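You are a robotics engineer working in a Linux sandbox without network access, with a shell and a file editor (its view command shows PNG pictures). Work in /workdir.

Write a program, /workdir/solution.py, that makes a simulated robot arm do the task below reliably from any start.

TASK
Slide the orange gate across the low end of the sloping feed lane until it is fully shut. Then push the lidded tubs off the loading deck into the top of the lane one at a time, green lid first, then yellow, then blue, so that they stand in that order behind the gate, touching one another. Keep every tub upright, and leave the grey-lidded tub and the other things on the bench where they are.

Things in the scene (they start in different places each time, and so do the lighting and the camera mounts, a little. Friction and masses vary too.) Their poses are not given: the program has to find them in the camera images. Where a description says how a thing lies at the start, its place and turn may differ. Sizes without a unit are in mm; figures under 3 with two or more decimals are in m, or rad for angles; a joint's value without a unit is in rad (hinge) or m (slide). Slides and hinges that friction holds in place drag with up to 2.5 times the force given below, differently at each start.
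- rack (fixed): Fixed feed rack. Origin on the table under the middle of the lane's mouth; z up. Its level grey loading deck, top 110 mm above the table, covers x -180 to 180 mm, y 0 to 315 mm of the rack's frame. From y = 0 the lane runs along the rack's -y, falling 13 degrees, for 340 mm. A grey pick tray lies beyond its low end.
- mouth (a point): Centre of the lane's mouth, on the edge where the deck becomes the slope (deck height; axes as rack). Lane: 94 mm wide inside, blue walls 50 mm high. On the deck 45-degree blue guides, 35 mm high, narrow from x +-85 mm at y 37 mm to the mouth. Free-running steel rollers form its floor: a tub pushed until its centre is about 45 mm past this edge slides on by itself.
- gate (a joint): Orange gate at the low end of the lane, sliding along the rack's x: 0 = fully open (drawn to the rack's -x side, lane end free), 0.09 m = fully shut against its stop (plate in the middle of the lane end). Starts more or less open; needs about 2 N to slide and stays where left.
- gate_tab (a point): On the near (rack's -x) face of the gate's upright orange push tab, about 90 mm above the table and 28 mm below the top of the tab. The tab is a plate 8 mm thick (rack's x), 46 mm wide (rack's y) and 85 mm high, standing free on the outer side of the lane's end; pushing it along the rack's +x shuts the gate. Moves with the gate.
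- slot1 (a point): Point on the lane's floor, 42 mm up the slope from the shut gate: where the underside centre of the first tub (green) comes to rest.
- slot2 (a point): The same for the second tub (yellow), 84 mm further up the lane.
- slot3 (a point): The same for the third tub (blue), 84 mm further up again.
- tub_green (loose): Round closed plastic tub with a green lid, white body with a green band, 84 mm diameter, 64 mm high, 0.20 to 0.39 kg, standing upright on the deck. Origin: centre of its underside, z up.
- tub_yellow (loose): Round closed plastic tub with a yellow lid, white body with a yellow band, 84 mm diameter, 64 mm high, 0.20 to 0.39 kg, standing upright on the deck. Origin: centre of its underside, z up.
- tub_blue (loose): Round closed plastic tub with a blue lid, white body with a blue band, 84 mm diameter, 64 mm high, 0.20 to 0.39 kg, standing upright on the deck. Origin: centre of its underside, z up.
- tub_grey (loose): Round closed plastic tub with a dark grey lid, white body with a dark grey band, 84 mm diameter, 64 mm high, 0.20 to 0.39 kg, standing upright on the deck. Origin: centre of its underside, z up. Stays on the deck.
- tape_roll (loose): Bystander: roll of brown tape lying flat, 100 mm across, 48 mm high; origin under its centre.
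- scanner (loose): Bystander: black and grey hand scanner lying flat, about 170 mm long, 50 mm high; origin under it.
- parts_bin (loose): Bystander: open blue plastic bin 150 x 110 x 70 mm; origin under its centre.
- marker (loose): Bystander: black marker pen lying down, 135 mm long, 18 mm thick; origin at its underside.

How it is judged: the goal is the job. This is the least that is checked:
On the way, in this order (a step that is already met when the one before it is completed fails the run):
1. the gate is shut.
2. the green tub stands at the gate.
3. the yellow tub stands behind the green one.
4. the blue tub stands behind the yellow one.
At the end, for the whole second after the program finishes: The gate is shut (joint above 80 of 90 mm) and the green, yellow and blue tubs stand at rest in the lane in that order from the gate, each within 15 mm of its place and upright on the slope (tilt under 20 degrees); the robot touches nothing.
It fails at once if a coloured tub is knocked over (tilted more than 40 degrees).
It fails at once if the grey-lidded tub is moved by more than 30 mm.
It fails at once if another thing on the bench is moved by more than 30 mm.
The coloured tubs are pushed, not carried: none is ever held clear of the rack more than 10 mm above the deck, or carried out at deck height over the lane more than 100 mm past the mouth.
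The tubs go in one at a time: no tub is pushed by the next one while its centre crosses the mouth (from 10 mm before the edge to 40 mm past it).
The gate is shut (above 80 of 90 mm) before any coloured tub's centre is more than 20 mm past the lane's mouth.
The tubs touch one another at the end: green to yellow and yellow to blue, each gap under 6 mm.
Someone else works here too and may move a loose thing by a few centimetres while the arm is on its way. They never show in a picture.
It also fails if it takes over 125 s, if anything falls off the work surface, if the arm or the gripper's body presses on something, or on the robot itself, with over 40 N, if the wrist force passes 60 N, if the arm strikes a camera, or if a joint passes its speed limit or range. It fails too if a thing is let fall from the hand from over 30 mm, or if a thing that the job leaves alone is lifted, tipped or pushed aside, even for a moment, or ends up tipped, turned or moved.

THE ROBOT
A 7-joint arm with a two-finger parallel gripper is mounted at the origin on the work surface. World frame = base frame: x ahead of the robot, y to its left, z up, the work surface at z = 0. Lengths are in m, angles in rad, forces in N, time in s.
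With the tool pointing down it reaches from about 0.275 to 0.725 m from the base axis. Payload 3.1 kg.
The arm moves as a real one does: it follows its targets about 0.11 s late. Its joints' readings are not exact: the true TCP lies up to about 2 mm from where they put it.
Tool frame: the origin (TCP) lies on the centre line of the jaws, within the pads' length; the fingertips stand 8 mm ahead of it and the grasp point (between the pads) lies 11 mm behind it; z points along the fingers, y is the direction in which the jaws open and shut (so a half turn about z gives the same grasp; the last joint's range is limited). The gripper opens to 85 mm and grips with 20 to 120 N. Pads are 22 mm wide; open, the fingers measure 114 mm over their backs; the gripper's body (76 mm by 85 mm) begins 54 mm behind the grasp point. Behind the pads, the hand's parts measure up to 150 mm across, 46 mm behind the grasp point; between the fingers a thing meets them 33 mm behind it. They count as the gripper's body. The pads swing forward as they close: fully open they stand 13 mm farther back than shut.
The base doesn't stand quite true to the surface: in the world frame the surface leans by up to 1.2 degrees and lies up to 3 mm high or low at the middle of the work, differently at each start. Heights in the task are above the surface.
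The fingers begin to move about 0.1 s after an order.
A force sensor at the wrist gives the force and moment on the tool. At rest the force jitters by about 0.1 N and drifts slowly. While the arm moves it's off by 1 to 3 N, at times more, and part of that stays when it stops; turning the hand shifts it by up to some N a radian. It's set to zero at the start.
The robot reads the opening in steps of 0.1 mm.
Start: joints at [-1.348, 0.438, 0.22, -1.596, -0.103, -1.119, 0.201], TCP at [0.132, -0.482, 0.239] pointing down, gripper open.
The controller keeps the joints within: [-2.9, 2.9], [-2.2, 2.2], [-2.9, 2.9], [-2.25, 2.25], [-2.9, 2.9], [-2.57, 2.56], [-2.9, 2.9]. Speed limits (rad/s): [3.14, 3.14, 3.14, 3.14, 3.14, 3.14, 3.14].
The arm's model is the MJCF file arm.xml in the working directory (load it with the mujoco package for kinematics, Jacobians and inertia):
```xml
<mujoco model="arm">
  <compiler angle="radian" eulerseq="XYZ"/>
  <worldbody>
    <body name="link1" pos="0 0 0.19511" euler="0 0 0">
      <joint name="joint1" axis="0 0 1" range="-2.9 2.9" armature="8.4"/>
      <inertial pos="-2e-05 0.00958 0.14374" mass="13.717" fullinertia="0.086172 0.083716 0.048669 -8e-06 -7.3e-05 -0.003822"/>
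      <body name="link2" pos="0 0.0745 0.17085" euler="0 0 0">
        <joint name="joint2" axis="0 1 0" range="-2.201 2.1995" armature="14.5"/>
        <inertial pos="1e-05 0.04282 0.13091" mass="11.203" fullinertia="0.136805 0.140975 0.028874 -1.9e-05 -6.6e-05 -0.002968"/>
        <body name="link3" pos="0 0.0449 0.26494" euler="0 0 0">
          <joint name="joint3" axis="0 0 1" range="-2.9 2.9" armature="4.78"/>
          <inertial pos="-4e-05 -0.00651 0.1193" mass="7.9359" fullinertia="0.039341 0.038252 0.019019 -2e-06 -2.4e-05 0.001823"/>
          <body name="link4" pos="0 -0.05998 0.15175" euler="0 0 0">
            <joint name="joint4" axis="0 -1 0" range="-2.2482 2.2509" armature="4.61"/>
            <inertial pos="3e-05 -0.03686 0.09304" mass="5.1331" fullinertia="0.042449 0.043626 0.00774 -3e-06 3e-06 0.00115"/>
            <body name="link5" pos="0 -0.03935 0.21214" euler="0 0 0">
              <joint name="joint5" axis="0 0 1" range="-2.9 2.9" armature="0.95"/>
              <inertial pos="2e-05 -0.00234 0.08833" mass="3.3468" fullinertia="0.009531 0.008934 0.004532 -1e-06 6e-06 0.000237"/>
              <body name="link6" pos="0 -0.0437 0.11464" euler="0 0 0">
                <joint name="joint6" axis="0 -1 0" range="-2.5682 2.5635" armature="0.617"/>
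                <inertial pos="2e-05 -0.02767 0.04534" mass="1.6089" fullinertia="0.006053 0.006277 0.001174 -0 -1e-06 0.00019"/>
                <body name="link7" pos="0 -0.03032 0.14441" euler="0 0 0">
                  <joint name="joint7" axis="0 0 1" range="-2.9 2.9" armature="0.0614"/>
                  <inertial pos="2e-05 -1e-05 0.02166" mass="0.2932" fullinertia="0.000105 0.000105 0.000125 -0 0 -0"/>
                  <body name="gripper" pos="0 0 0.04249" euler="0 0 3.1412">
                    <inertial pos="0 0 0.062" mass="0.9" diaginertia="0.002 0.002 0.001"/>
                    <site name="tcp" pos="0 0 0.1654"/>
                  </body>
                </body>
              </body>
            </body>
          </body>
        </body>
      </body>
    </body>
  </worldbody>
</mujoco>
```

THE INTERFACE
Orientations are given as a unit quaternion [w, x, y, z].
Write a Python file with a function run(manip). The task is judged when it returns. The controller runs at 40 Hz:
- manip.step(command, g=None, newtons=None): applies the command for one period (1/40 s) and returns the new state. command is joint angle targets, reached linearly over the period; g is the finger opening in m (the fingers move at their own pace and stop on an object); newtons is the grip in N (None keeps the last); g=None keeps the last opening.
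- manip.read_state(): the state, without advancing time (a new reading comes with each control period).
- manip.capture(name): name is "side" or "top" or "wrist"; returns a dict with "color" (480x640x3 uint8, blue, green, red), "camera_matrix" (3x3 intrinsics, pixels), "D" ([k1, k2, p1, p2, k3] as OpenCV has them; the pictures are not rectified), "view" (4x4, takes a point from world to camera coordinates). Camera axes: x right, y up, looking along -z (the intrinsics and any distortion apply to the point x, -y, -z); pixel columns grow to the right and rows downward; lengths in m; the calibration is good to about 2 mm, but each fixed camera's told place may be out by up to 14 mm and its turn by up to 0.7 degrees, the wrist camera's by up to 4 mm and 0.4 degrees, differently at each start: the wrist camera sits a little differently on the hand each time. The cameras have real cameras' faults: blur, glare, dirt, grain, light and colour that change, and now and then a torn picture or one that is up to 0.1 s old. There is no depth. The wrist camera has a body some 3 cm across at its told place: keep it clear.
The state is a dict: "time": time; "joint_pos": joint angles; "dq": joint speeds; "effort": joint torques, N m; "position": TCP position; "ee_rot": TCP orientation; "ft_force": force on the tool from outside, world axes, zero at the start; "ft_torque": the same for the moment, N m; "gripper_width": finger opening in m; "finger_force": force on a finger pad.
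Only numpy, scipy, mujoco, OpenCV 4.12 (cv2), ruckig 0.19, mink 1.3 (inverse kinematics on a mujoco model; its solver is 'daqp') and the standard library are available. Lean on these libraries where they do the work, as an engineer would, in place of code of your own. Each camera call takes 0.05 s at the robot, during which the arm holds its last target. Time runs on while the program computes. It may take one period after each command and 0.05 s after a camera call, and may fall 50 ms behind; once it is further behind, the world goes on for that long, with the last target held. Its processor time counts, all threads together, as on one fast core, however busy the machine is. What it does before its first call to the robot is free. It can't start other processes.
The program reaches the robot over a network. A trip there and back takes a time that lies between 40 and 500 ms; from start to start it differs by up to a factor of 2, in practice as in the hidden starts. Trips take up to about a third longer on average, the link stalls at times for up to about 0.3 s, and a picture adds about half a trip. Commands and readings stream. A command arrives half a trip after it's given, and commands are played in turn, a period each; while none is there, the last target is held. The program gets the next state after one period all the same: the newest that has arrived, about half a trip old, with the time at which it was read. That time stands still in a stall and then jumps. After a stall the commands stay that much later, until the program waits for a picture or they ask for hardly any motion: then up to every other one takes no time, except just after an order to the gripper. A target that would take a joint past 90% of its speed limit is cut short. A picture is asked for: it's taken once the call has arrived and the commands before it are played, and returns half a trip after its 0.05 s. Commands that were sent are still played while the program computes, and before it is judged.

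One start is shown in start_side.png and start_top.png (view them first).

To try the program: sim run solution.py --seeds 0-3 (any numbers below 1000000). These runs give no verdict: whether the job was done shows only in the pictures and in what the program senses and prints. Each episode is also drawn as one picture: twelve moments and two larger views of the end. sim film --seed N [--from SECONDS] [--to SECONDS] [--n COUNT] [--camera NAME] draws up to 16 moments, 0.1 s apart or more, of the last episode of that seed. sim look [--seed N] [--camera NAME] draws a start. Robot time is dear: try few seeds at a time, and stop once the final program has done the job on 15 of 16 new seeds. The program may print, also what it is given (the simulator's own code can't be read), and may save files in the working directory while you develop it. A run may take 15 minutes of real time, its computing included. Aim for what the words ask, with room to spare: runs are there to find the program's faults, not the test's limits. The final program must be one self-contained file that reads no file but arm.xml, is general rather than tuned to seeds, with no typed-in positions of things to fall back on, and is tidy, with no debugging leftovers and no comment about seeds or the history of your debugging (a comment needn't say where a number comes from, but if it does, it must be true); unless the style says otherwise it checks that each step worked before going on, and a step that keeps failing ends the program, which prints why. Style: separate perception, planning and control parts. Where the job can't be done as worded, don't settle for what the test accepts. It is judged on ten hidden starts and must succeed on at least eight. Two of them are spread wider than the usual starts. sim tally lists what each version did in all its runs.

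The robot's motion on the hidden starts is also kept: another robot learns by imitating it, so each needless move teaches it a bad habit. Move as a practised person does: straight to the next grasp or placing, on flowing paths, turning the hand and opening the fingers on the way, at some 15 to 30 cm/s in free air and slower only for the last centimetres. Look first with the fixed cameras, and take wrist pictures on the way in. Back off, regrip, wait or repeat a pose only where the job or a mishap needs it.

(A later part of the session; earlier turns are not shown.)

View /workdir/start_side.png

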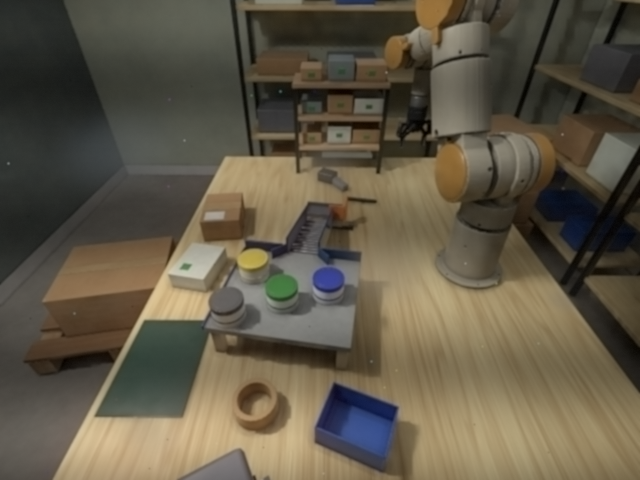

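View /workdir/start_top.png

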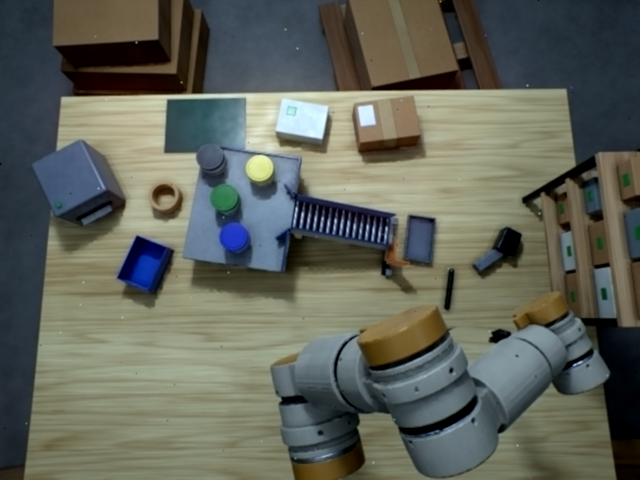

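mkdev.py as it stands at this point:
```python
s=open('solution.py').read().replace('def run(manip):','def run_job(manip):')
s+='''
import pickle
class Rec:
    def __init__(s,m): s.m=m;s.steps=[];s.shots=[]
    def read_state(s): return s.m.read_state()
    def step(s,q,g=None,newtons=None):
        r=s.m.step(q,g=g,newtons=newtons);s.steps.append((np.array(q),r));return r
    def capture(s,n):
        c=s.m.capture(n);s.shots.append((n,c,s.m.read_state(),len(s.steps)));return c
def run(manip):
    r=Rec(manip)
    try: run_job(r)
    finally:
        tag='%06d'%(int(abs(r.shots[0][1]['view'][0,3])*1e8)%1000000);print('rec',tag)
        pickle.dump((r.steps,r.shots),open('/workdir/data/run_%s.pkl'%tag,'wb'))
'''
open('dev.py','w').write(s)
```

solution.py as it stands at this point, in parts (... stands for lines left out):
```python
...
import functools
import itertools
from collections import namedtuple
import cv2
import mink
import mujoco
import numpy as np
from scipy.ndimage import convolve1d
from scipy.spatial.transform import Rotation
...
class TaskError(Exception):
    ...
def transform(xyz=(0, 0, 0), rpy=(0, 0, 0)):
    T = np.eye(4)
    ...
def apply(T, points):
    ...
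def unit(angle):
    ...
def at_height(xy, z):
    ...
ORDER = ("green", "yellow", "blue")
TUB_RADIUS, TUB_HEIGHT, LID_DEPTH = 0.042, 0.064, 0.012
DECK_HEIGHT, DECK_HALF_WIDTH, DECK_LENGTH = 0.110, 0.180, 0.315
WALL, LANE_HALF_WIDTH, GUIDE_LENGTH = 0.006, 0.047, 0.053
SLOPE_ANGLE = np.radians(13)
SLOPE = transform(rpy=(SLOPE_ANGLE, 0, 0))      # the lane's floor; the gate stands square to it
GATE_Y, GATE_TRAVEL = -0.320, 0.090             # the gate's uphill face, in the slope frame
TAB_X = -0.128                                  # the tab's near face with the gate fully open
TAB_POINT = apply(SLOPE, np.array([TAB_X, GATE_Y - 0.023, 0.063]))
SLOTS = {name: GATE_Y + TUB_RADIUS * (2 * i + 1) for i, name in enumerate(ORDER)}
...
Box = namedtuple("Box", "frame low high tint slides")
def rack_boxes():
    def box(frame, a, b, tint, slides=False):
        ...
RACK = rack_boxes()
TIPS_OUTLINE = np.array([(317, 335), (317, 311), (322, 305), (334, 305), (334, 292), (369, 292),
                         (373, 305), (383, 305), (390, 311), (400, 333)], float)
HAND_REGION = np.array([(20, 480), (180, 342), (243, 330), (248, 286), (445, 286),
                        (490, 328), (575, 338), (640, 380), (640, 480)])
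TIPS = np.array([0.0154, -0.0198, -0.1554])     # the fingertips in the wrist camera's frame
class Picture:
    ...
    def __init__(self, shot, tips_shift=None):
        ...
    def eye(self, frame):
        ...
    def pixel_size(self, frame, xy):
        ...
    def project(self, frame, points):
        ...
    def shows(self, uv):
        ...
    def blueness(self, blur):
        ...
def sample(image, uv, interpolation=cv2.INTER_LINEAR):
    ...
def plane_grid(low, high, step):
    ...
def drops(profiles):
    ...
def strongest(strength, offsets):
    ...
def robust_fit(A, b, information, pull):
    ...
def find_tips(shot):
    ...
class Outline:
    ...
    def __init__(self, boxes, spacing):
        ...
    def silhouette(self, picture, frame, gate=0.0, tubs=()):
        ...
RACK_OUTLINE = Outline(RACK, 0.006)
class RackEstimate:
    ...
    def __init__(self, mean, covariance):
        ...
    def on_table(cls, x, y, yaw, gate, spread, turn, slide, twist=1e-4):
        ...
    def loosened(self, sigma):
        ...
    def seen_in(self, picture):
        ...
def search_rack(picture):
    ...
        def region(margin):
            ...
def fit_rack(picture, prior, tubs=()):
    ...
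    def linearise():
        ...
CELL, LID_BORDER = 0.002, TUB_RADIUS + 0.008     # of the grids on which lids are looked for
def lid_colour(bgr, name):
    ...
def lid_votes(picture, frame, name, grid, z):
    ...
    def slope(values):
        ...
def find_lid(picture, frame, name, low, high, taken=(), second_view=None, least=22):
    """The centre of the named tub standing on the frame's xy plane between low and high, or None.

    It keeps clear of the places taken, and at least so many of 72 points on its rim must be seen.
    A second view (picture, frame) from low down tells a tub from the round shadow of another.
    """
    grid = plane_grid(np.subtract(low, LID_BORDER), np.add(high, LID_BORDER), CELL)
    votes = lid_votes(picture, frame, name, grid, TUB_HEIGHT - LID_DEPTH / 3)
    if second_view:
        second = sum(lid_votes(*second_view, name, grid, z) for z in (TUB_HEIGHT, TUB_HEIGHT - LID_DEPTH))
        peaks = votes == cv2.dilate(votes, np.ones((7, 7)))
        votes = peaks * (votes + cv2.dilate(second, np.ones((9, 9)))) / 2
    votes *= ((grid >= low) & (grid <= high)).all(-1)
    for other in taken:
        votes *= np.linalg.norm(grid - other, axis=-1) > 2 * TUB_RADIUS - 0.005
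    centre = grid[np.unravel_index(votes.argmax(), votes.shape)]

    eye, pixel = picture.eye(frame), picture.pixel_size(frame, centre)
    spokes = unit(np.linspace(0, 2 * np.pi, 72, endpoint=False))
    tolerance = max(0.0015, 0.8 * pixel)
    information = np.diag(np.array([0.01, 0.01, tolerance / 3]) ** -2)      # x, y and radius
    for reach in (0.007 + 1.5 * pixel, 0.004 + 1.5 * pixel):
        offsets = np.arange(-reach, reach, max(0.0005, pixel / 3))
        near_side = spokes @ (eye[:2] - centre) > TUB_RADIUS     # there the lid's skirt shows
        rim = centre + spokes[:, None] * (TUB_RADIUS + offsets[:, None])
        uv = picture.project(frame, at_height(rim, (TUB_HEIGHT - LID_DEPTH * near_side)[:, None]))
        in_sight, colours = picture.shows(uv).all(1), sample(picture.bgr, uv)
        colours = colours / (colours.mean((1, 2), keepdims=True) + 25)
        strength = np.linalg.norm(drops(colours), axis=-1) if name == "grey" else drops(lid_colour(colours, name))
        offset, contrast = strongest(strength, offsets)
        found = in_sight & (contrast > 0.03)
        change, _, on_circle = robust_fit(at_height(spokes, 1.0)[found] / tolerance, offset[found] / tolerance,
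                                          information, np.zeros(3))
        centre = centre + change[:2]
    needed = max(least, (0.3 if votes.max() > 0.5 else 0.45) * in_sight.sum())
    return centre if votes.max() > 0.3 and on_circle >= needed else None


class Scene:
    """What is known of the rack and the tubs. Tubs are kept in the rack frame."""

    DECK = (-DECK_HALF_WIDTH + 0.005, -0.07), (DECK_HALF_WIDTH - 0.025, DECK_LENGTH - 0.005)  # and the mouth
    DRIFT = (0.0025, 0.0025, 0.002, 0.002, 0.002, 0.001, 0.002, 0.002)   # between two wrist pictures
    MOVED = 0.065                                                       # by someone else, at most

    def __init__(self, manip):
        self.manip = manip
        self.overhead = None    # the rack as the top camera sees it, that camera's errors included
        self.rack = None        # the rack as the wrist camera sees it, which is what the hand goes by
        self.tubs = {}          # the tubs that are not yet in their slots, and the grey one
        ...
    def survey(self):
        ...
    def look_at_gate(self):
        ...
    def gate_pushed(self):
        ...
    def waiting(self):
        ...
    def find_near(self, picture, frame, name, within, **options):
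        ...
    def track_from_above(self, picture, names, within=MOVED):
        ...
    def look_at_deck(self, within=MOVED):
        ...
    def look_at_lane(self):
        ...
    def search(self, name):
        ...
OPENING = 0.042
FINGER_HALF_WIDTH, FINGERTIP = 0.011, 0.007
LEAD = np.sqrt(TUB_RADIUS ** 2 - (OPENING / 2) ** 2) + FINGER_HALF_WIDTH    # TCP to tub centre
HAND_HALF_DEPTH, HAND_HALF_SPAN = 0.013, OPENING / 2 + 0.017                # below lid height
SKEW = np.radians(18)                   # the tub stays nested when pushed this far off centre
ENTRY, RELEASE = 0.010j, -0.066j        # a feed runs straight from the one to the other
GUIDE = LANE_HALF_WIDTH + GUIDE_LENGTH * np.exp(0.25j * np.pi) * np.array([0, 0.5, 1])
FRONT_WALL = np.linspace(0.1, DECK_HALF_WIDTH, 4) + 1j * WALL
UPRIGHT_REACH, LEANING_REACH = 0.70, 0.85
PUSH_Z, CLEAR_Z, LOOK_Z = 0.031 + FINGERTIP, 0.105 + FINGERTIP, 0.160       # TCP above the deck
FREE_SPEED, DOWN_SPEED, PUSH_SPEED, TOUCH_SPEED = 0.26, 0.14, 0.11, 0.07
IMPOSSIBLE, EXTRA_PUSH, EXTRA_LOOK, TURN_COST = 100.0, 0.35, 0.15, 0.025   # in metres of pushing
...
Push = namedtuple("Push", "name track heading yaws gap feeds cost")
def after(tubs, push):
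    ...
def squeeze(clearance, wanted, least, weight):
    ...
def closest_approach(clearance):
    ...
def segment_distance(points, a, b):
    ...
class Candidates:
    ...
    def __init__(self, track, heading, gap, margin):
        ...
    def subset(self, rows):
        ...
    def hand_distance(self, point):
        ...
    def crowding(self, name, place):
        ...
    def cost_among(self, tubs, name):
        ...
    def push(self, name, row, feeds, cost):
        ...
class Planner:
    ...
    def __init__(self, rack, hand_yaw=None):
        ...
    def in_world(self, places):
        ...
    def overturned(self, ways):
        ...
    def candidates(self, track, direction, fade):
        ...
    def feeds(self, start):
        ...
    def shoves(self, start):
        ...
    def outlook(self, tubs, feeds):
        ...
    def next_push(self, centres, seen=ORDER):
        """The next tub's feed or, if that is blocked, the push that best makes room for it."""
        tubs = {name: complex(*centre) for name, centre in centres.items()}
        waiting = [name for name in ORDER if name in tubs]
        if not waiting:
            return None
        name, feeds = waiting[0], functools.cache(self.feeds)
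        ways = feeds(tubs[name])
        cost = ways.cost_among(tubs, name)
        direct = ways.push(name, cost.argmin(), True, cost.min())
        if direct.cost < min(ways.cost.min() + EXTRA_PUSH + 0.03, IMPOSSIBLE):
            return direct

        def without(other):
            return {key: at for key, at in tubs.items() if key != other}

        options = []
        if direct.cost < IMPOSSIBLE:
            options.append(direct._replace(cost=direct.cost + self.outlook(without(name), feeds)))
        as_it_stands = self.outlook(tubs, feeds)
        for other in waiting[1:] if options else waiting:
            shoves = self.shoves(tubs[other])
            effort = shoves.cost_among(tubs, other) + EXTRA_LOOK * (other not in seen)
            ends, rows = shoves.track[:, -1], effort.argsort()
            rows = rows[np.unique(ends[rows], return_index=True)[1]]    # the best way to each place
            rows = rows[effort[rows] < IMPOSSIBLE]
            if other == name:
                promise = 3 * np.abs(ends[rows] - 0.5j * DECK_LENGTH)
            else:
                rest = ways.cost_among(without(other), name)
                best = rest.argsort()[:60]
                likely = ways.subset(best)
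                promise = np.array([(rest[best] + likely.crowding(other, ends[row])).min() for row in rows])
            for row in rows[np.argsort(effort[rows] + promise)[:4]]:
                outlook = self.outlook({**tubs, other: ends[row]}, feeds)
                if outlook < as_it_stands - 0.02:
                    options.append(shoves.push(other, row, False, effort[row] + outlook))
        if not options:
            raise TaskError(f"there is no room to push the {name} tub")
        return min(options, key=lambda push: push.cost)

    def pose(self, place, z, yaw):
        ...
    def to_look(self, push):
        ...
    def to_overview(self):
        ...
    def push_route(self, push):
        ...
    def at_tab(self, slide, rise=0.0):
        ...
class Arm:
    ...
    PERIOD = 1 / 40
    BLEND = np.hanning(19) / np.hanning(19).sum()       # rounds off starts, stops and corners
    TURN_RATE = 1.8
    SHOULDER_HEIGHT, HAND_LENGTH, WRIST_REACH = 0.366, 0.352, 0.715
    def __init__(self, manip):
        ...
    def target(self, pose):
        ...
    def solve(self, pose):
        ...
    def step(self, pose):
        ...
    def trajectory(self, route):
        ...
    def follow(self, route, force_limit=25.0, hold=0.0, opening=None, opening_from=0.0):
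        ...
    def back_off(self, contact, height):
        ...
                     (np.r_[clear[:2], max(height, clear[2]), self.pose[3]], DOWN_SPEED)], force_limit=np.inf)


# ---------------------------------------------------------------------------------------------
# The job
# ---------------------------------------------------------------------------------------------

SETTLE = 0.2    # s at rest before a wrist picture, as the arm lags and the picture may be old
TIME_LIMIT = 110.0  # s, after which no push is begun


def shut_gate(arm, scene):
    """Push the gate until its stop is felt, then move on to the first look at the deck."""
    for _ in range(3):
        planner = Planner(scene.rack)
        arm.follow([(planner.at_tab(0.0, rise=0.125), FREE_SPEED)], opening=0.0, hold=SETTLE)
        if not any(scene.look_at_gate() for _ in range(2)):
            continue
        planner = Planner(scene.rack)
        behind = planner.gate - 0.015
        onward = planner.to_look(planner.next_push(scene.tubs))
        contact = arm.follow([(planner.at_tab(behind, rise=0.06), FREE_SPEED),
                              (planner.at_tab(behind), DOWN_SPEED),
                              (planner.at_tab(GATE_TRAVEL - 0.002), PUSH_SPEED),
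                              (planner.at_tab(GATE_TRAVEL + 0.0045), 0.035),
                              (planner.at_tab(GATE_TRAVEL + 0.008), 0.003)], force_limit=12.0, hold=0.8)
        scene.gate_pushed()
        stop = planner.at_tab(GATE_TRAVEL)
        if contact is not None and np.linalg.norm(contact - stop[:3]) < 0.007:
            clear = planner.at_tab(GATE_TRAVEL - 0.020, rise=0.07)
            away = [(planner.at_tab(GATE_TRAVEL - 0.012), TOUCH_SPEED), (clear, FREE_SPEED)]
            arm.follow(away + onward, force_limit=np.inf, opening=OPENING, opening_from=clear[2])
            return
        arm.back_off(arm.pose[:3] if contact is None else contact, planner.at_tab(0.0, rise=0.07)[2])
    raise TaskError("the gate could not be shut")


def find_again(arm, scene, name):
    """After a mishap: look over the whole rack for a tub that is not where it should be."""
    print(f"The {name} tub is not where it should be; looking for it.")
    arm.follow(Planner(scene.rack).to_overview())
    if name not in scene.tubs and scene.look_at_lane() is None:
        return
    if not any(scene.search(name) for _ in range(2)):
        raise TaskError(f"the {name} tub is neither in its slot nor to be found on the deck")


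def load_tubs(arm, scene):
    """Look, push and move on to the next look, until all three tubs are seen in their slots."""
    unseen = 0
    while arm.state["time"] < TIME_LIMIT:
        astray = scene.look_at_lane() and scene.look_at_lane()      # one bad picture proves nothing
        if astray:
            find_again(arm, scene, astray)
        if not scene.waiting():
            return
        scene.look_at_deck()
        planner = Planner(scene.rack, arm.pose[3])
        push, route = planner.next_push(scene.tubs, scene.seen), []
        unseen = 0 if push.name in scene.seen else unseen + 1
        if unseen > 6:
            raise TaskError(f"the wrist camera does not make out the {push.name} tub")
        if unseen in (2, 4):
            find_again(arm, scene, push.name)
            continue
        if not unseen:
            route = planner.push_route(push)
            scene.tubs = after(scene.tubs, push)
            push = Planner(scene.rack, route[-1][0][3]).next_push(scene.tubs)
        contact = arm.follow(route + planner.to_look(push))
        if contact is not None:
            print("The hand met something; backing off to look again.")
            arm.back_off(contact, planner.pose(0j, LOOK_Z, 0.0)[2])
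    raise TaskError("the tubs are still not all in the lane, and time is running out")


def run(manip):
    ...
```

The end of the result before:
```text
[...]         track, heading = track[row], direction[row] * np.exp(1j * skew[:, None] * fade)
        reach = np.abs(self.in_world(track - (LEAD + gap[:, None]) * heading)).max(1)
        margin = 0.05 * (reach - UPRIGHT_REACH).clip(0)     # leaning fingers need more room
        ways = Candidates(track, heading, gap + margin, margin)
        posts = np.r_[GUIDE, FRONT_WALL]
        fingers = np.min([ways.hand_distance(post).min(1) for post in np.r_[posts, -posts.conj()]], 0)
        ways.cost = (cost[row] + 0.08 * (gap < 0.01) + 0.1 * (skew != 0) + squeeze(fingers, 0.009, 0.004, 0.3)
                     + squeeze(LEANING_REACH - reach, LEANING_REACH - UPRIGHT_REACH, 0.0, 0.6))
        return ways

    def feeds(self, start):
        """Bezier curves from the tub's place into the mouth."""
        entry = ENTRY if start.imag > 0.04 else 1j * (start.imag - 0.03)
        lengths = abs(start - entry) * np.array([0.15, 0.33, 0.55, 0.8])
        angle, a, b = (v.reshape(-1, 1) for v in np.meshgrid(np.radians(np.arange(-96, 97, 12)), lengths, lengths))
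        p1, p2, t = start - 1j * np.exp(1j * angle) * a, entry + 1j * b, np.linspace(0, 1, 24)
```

```bash
cd /workdir && cp solution.py solution_prev.py && python - <<'E'
s=open('solution.py').read()
def rep(a,b):
    global s
    assert s.count(a)==1,a
    s=s.replace(a,b)
rep('''        """The next tub's feed or, if that is blocked, the push that best makes room for it."""''',
'''        """The next tub's feed or, if that is blocked, the push that best makes room for it, or None."""''')
rep('''        if not options:
            raise TaskError(f"there is no room to push the {name} tub")
        return min(options, key=lambda push: push.cost)''','''        return min(options, key=lambda push: push.cost, default=None)''')
rep('''        push, route = planner.next_push(scene.tubs, scene.seen), []
''','''        push, route = planner.next_push(scene.tubs, scene.seen), []
        if push is None:
            raise TaskError(f"there is no room to push the {scene.waiting()[0]} tub")
''')
rep('''        if not unseen:
            route =''','''        if not unseen:
            print(f"Pushing the {push.name} tub {'into the lane' if push.feeds else 'aside to make room'}.")
            route =''')
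rep('''            clear = planner.at_tab(GATE_TRAVEL - 0.020''','''            print("The gate is against its stop.")
            clear = planner.at_tab(GATE_TRAVEL - 0.020''')
rep('''SETTLE = 0.2    # s at rest before a wrist picture, as the arm lags and the picture may be old
TIME_LIMIT = 110.0  # s, after which no push is begun
''','''SETTLE = 0.2            # s at rest before the gate's picture, as the arm lags and the picture may be old
TIME_LIMIT = 110.0      # s, after which no push is begun


def travel(arm, route, **options):
    """Follow a route through what should be free air."""
    contact = arm.follow(route, **options)
    if contact is not None:
        arm.back_off(contact, contact[2])
        raise TaskError("the hand met something where there should be free air")
''')
rep('''        arm.follow([(planner.at_tab(0.0, rise=0.125), FREE_SPEED)], opening=0.0, hold=SETTLE)''','''        travel(arm, [(planner.at_tab(0.0, rise=0.125), FREE_SPEED)], opening=0.0, hold=SETTLE)''')
rep('''    arm.follow(Planner(scene.rack).to_overview())''','''    travel(arm, Planner(scene.rack).to_overview())''')
rep('''    DECK = (-DECK_HALF_WIDTH + 0.005, -0.07), (DECK_HALF_WIDTH - 0.025, DECK_LENGTH - 0.005)  # and the mouth
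    DRIFT = (0.0025, 0.0025, 0.002, 0.002, 0.002, 0.001, 0.002, 0.002)   # between two wrist pictures
    MOVED = 0.065                                                       # by someone else, at most
''','''    # Corners of the region in which a waiting tub may stand: the deck and the mouth.
    DECK = (-DECK_HALF_WIDTH + 0.005, -0.07), (DECK_HALF_WIDTH - 0.025, DECK_LENGTH - 0.005)
    DRIFT = (0.0025, 0.0025, 0.002, 0.002, 0.002, 0.001, 0.002, 0.002)      # between two wrist pictures
    MOVED = 0.065                                                           # by someone else, at most
''')
open('solution.py','w').write(s)
E
python mkdev.py
cp dev.py mishap.py; cat >> mishap.py <<'E'

_route=Planner.push_route;count={'push':0}
def push_route(self,push):
    r=_route(self,push);count['push']+=1
    if count['push']==2:
        e=1j*(.012+LEAD);r[-2:]=[(self.pose(e,PUSH_Z,push.yaws[-1]),.05),(self.pose(e+.006j,PUSH_Z,push.yaws[-1]),.05),(self.pose(e+.006j,CLEAR_Z,push.yaws[-1]),.2)]
    return r
Planner.push_route=push_route
E
sim run mishap.py --seeds 4
```

```text
seed 4: ran (38.28 s, 0.56 s of it while the program computed)
  peaks (forces smoothed over 0.04 s; joint_speed as a share of its limit): {'wrist_N': 15.82, 'joint_speed': 0.63}
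  printed:
    The gate is against its stop.
    Pushing the green tub into the lane.
    Pushing the yellow tub into the lane.
    The yellow tub is not where it should be; looking for it.
    Pushing the yellow tub into the lane.
    Pushing the blue tub into the lane.
    Done: the gate is shut and the green, yellow and blue tubs stand behind it.
    rec 499073
seed 4 drawn, picture: /workdir/pics/film_16_4.png
1 run
```

View /workdir/pics/film_16_4.png

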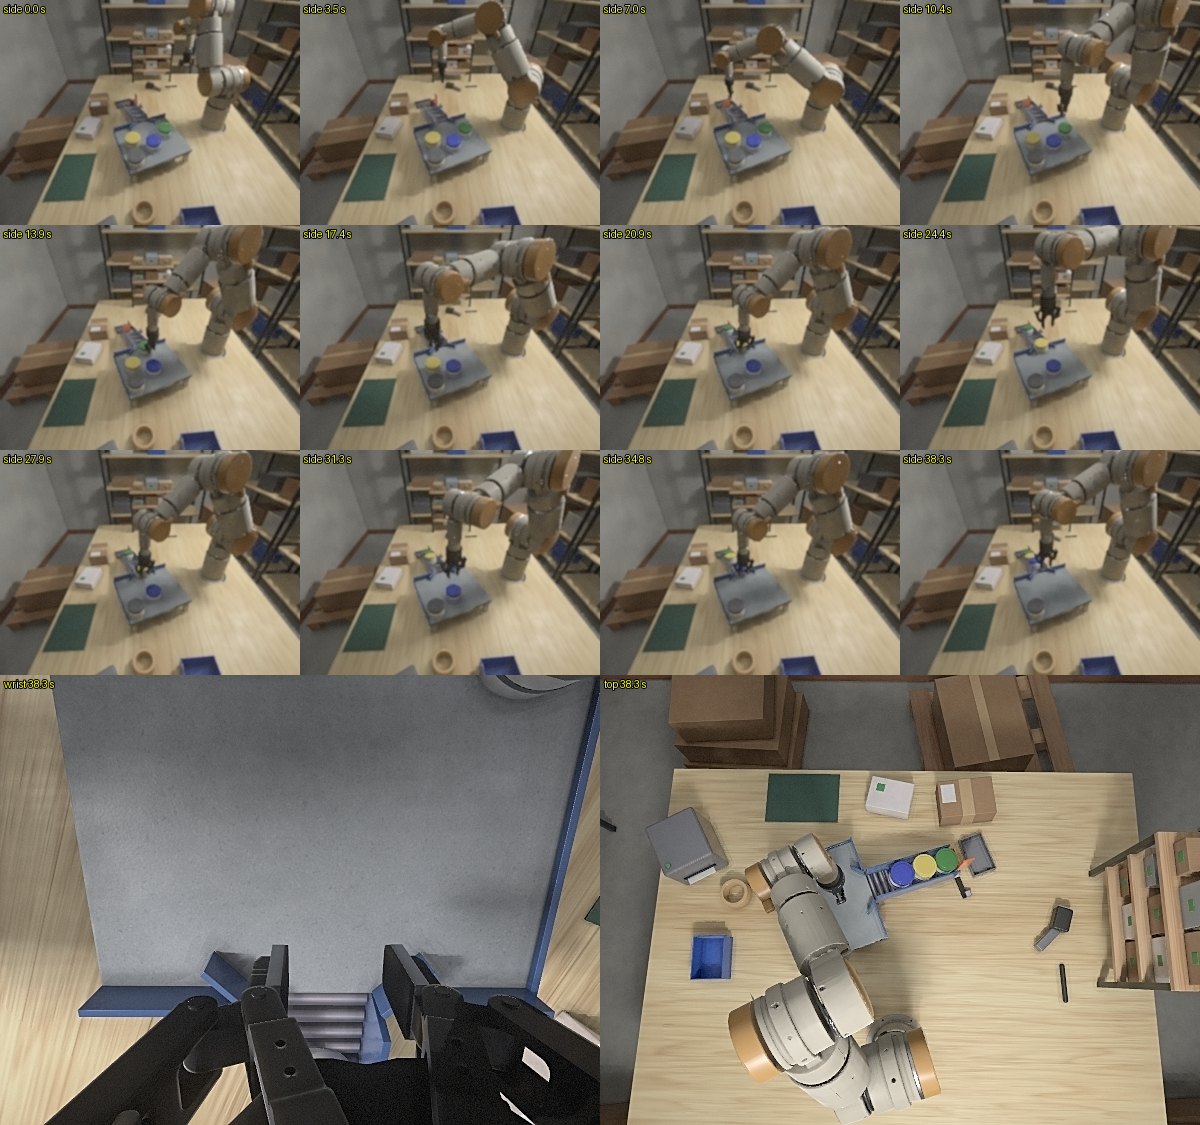

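```bash
cd /workdir && awk 'length>120' solution.py; sim run solution.py --seeds 200-203
```

```text
seed 200: ran (30.36 s, 0.17 s of it while the program computed)
  peaks (forces smoothed over 0.04 s; joint_speed as a share of its limit): {'wrist_N': 15.34, 'joint_speed': 0.53}
  printed:
    The gate is against its stop.
    Pushing the green tub into the lane.
    Pushing the yellow tub into the lane.
    Pushing the blue tub into the lane.
    Done: the gate is shut and the green, yellow and blue tubs stand behind it.
seed 201: ran (28.67 s, 0.17 s of it while the program computed)
  peaks (forces smoothed over 0.04 s; joint_speed as a share of its limit): {'wrist_N': 24.11, 'joint_speed': 0.47}
  printed:
    The gate is against its stop.
    Pushing the green tub into the lane.
    Pushing the yellow tub into the lane.
    Pushing the blue tub into the lane.
    Done: the gate is shut and the green, yellow and blue tubs stand behind it.
seed 202: ran (28.97 s, 0.25 s of it while the program computed)
  peaks (forces smoothed over 0.04 s; joint_speed as a share of its limit): {'wrist_N': 18.25, 'joint_speed': 0.53}
  printed:
    The gate is against its stop.
    Pushing the green tub into the lane.
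    Pushing the yellow tub into the lane.
    Pushing the blue tub into the lane.
    Done: the gate is shut and the green, yellow and blue tubs stand behind it.
seed 203: ran (30.69 s, 0.21 s of it while the program computed)
  peaks (forces smoothed over 0.04 s; joint_speed as a share of its limit): {'wrist_N': 19.71, 'joint_speed': 0.5}
  printed:
    The gate is against its stop.
    Pushing the green tub into the lane.
    Pushing the yellow tub into the lane.
    Pushing the blue tub into the lane.
    Done: the gate is shut and the green, yellow and blue tubs stand behind it.
seed 200 drawn, picture: /workdir/pics/film_20_200.png
seed 201 drawn, picture: /workdir/pics/film_20_201.png
seed 202 drawn, picture: /workdir/pics/film_20_202.png
seed 203 drawn, picture: /workdir/pics/film_20_203.png
4 run
```

View /workdir/pics/film_20_200.png

View /workdir/pics/film_20_201.png

View /workdir/pics/film_20_202.png

View /workdir/pics/film_20_203.png

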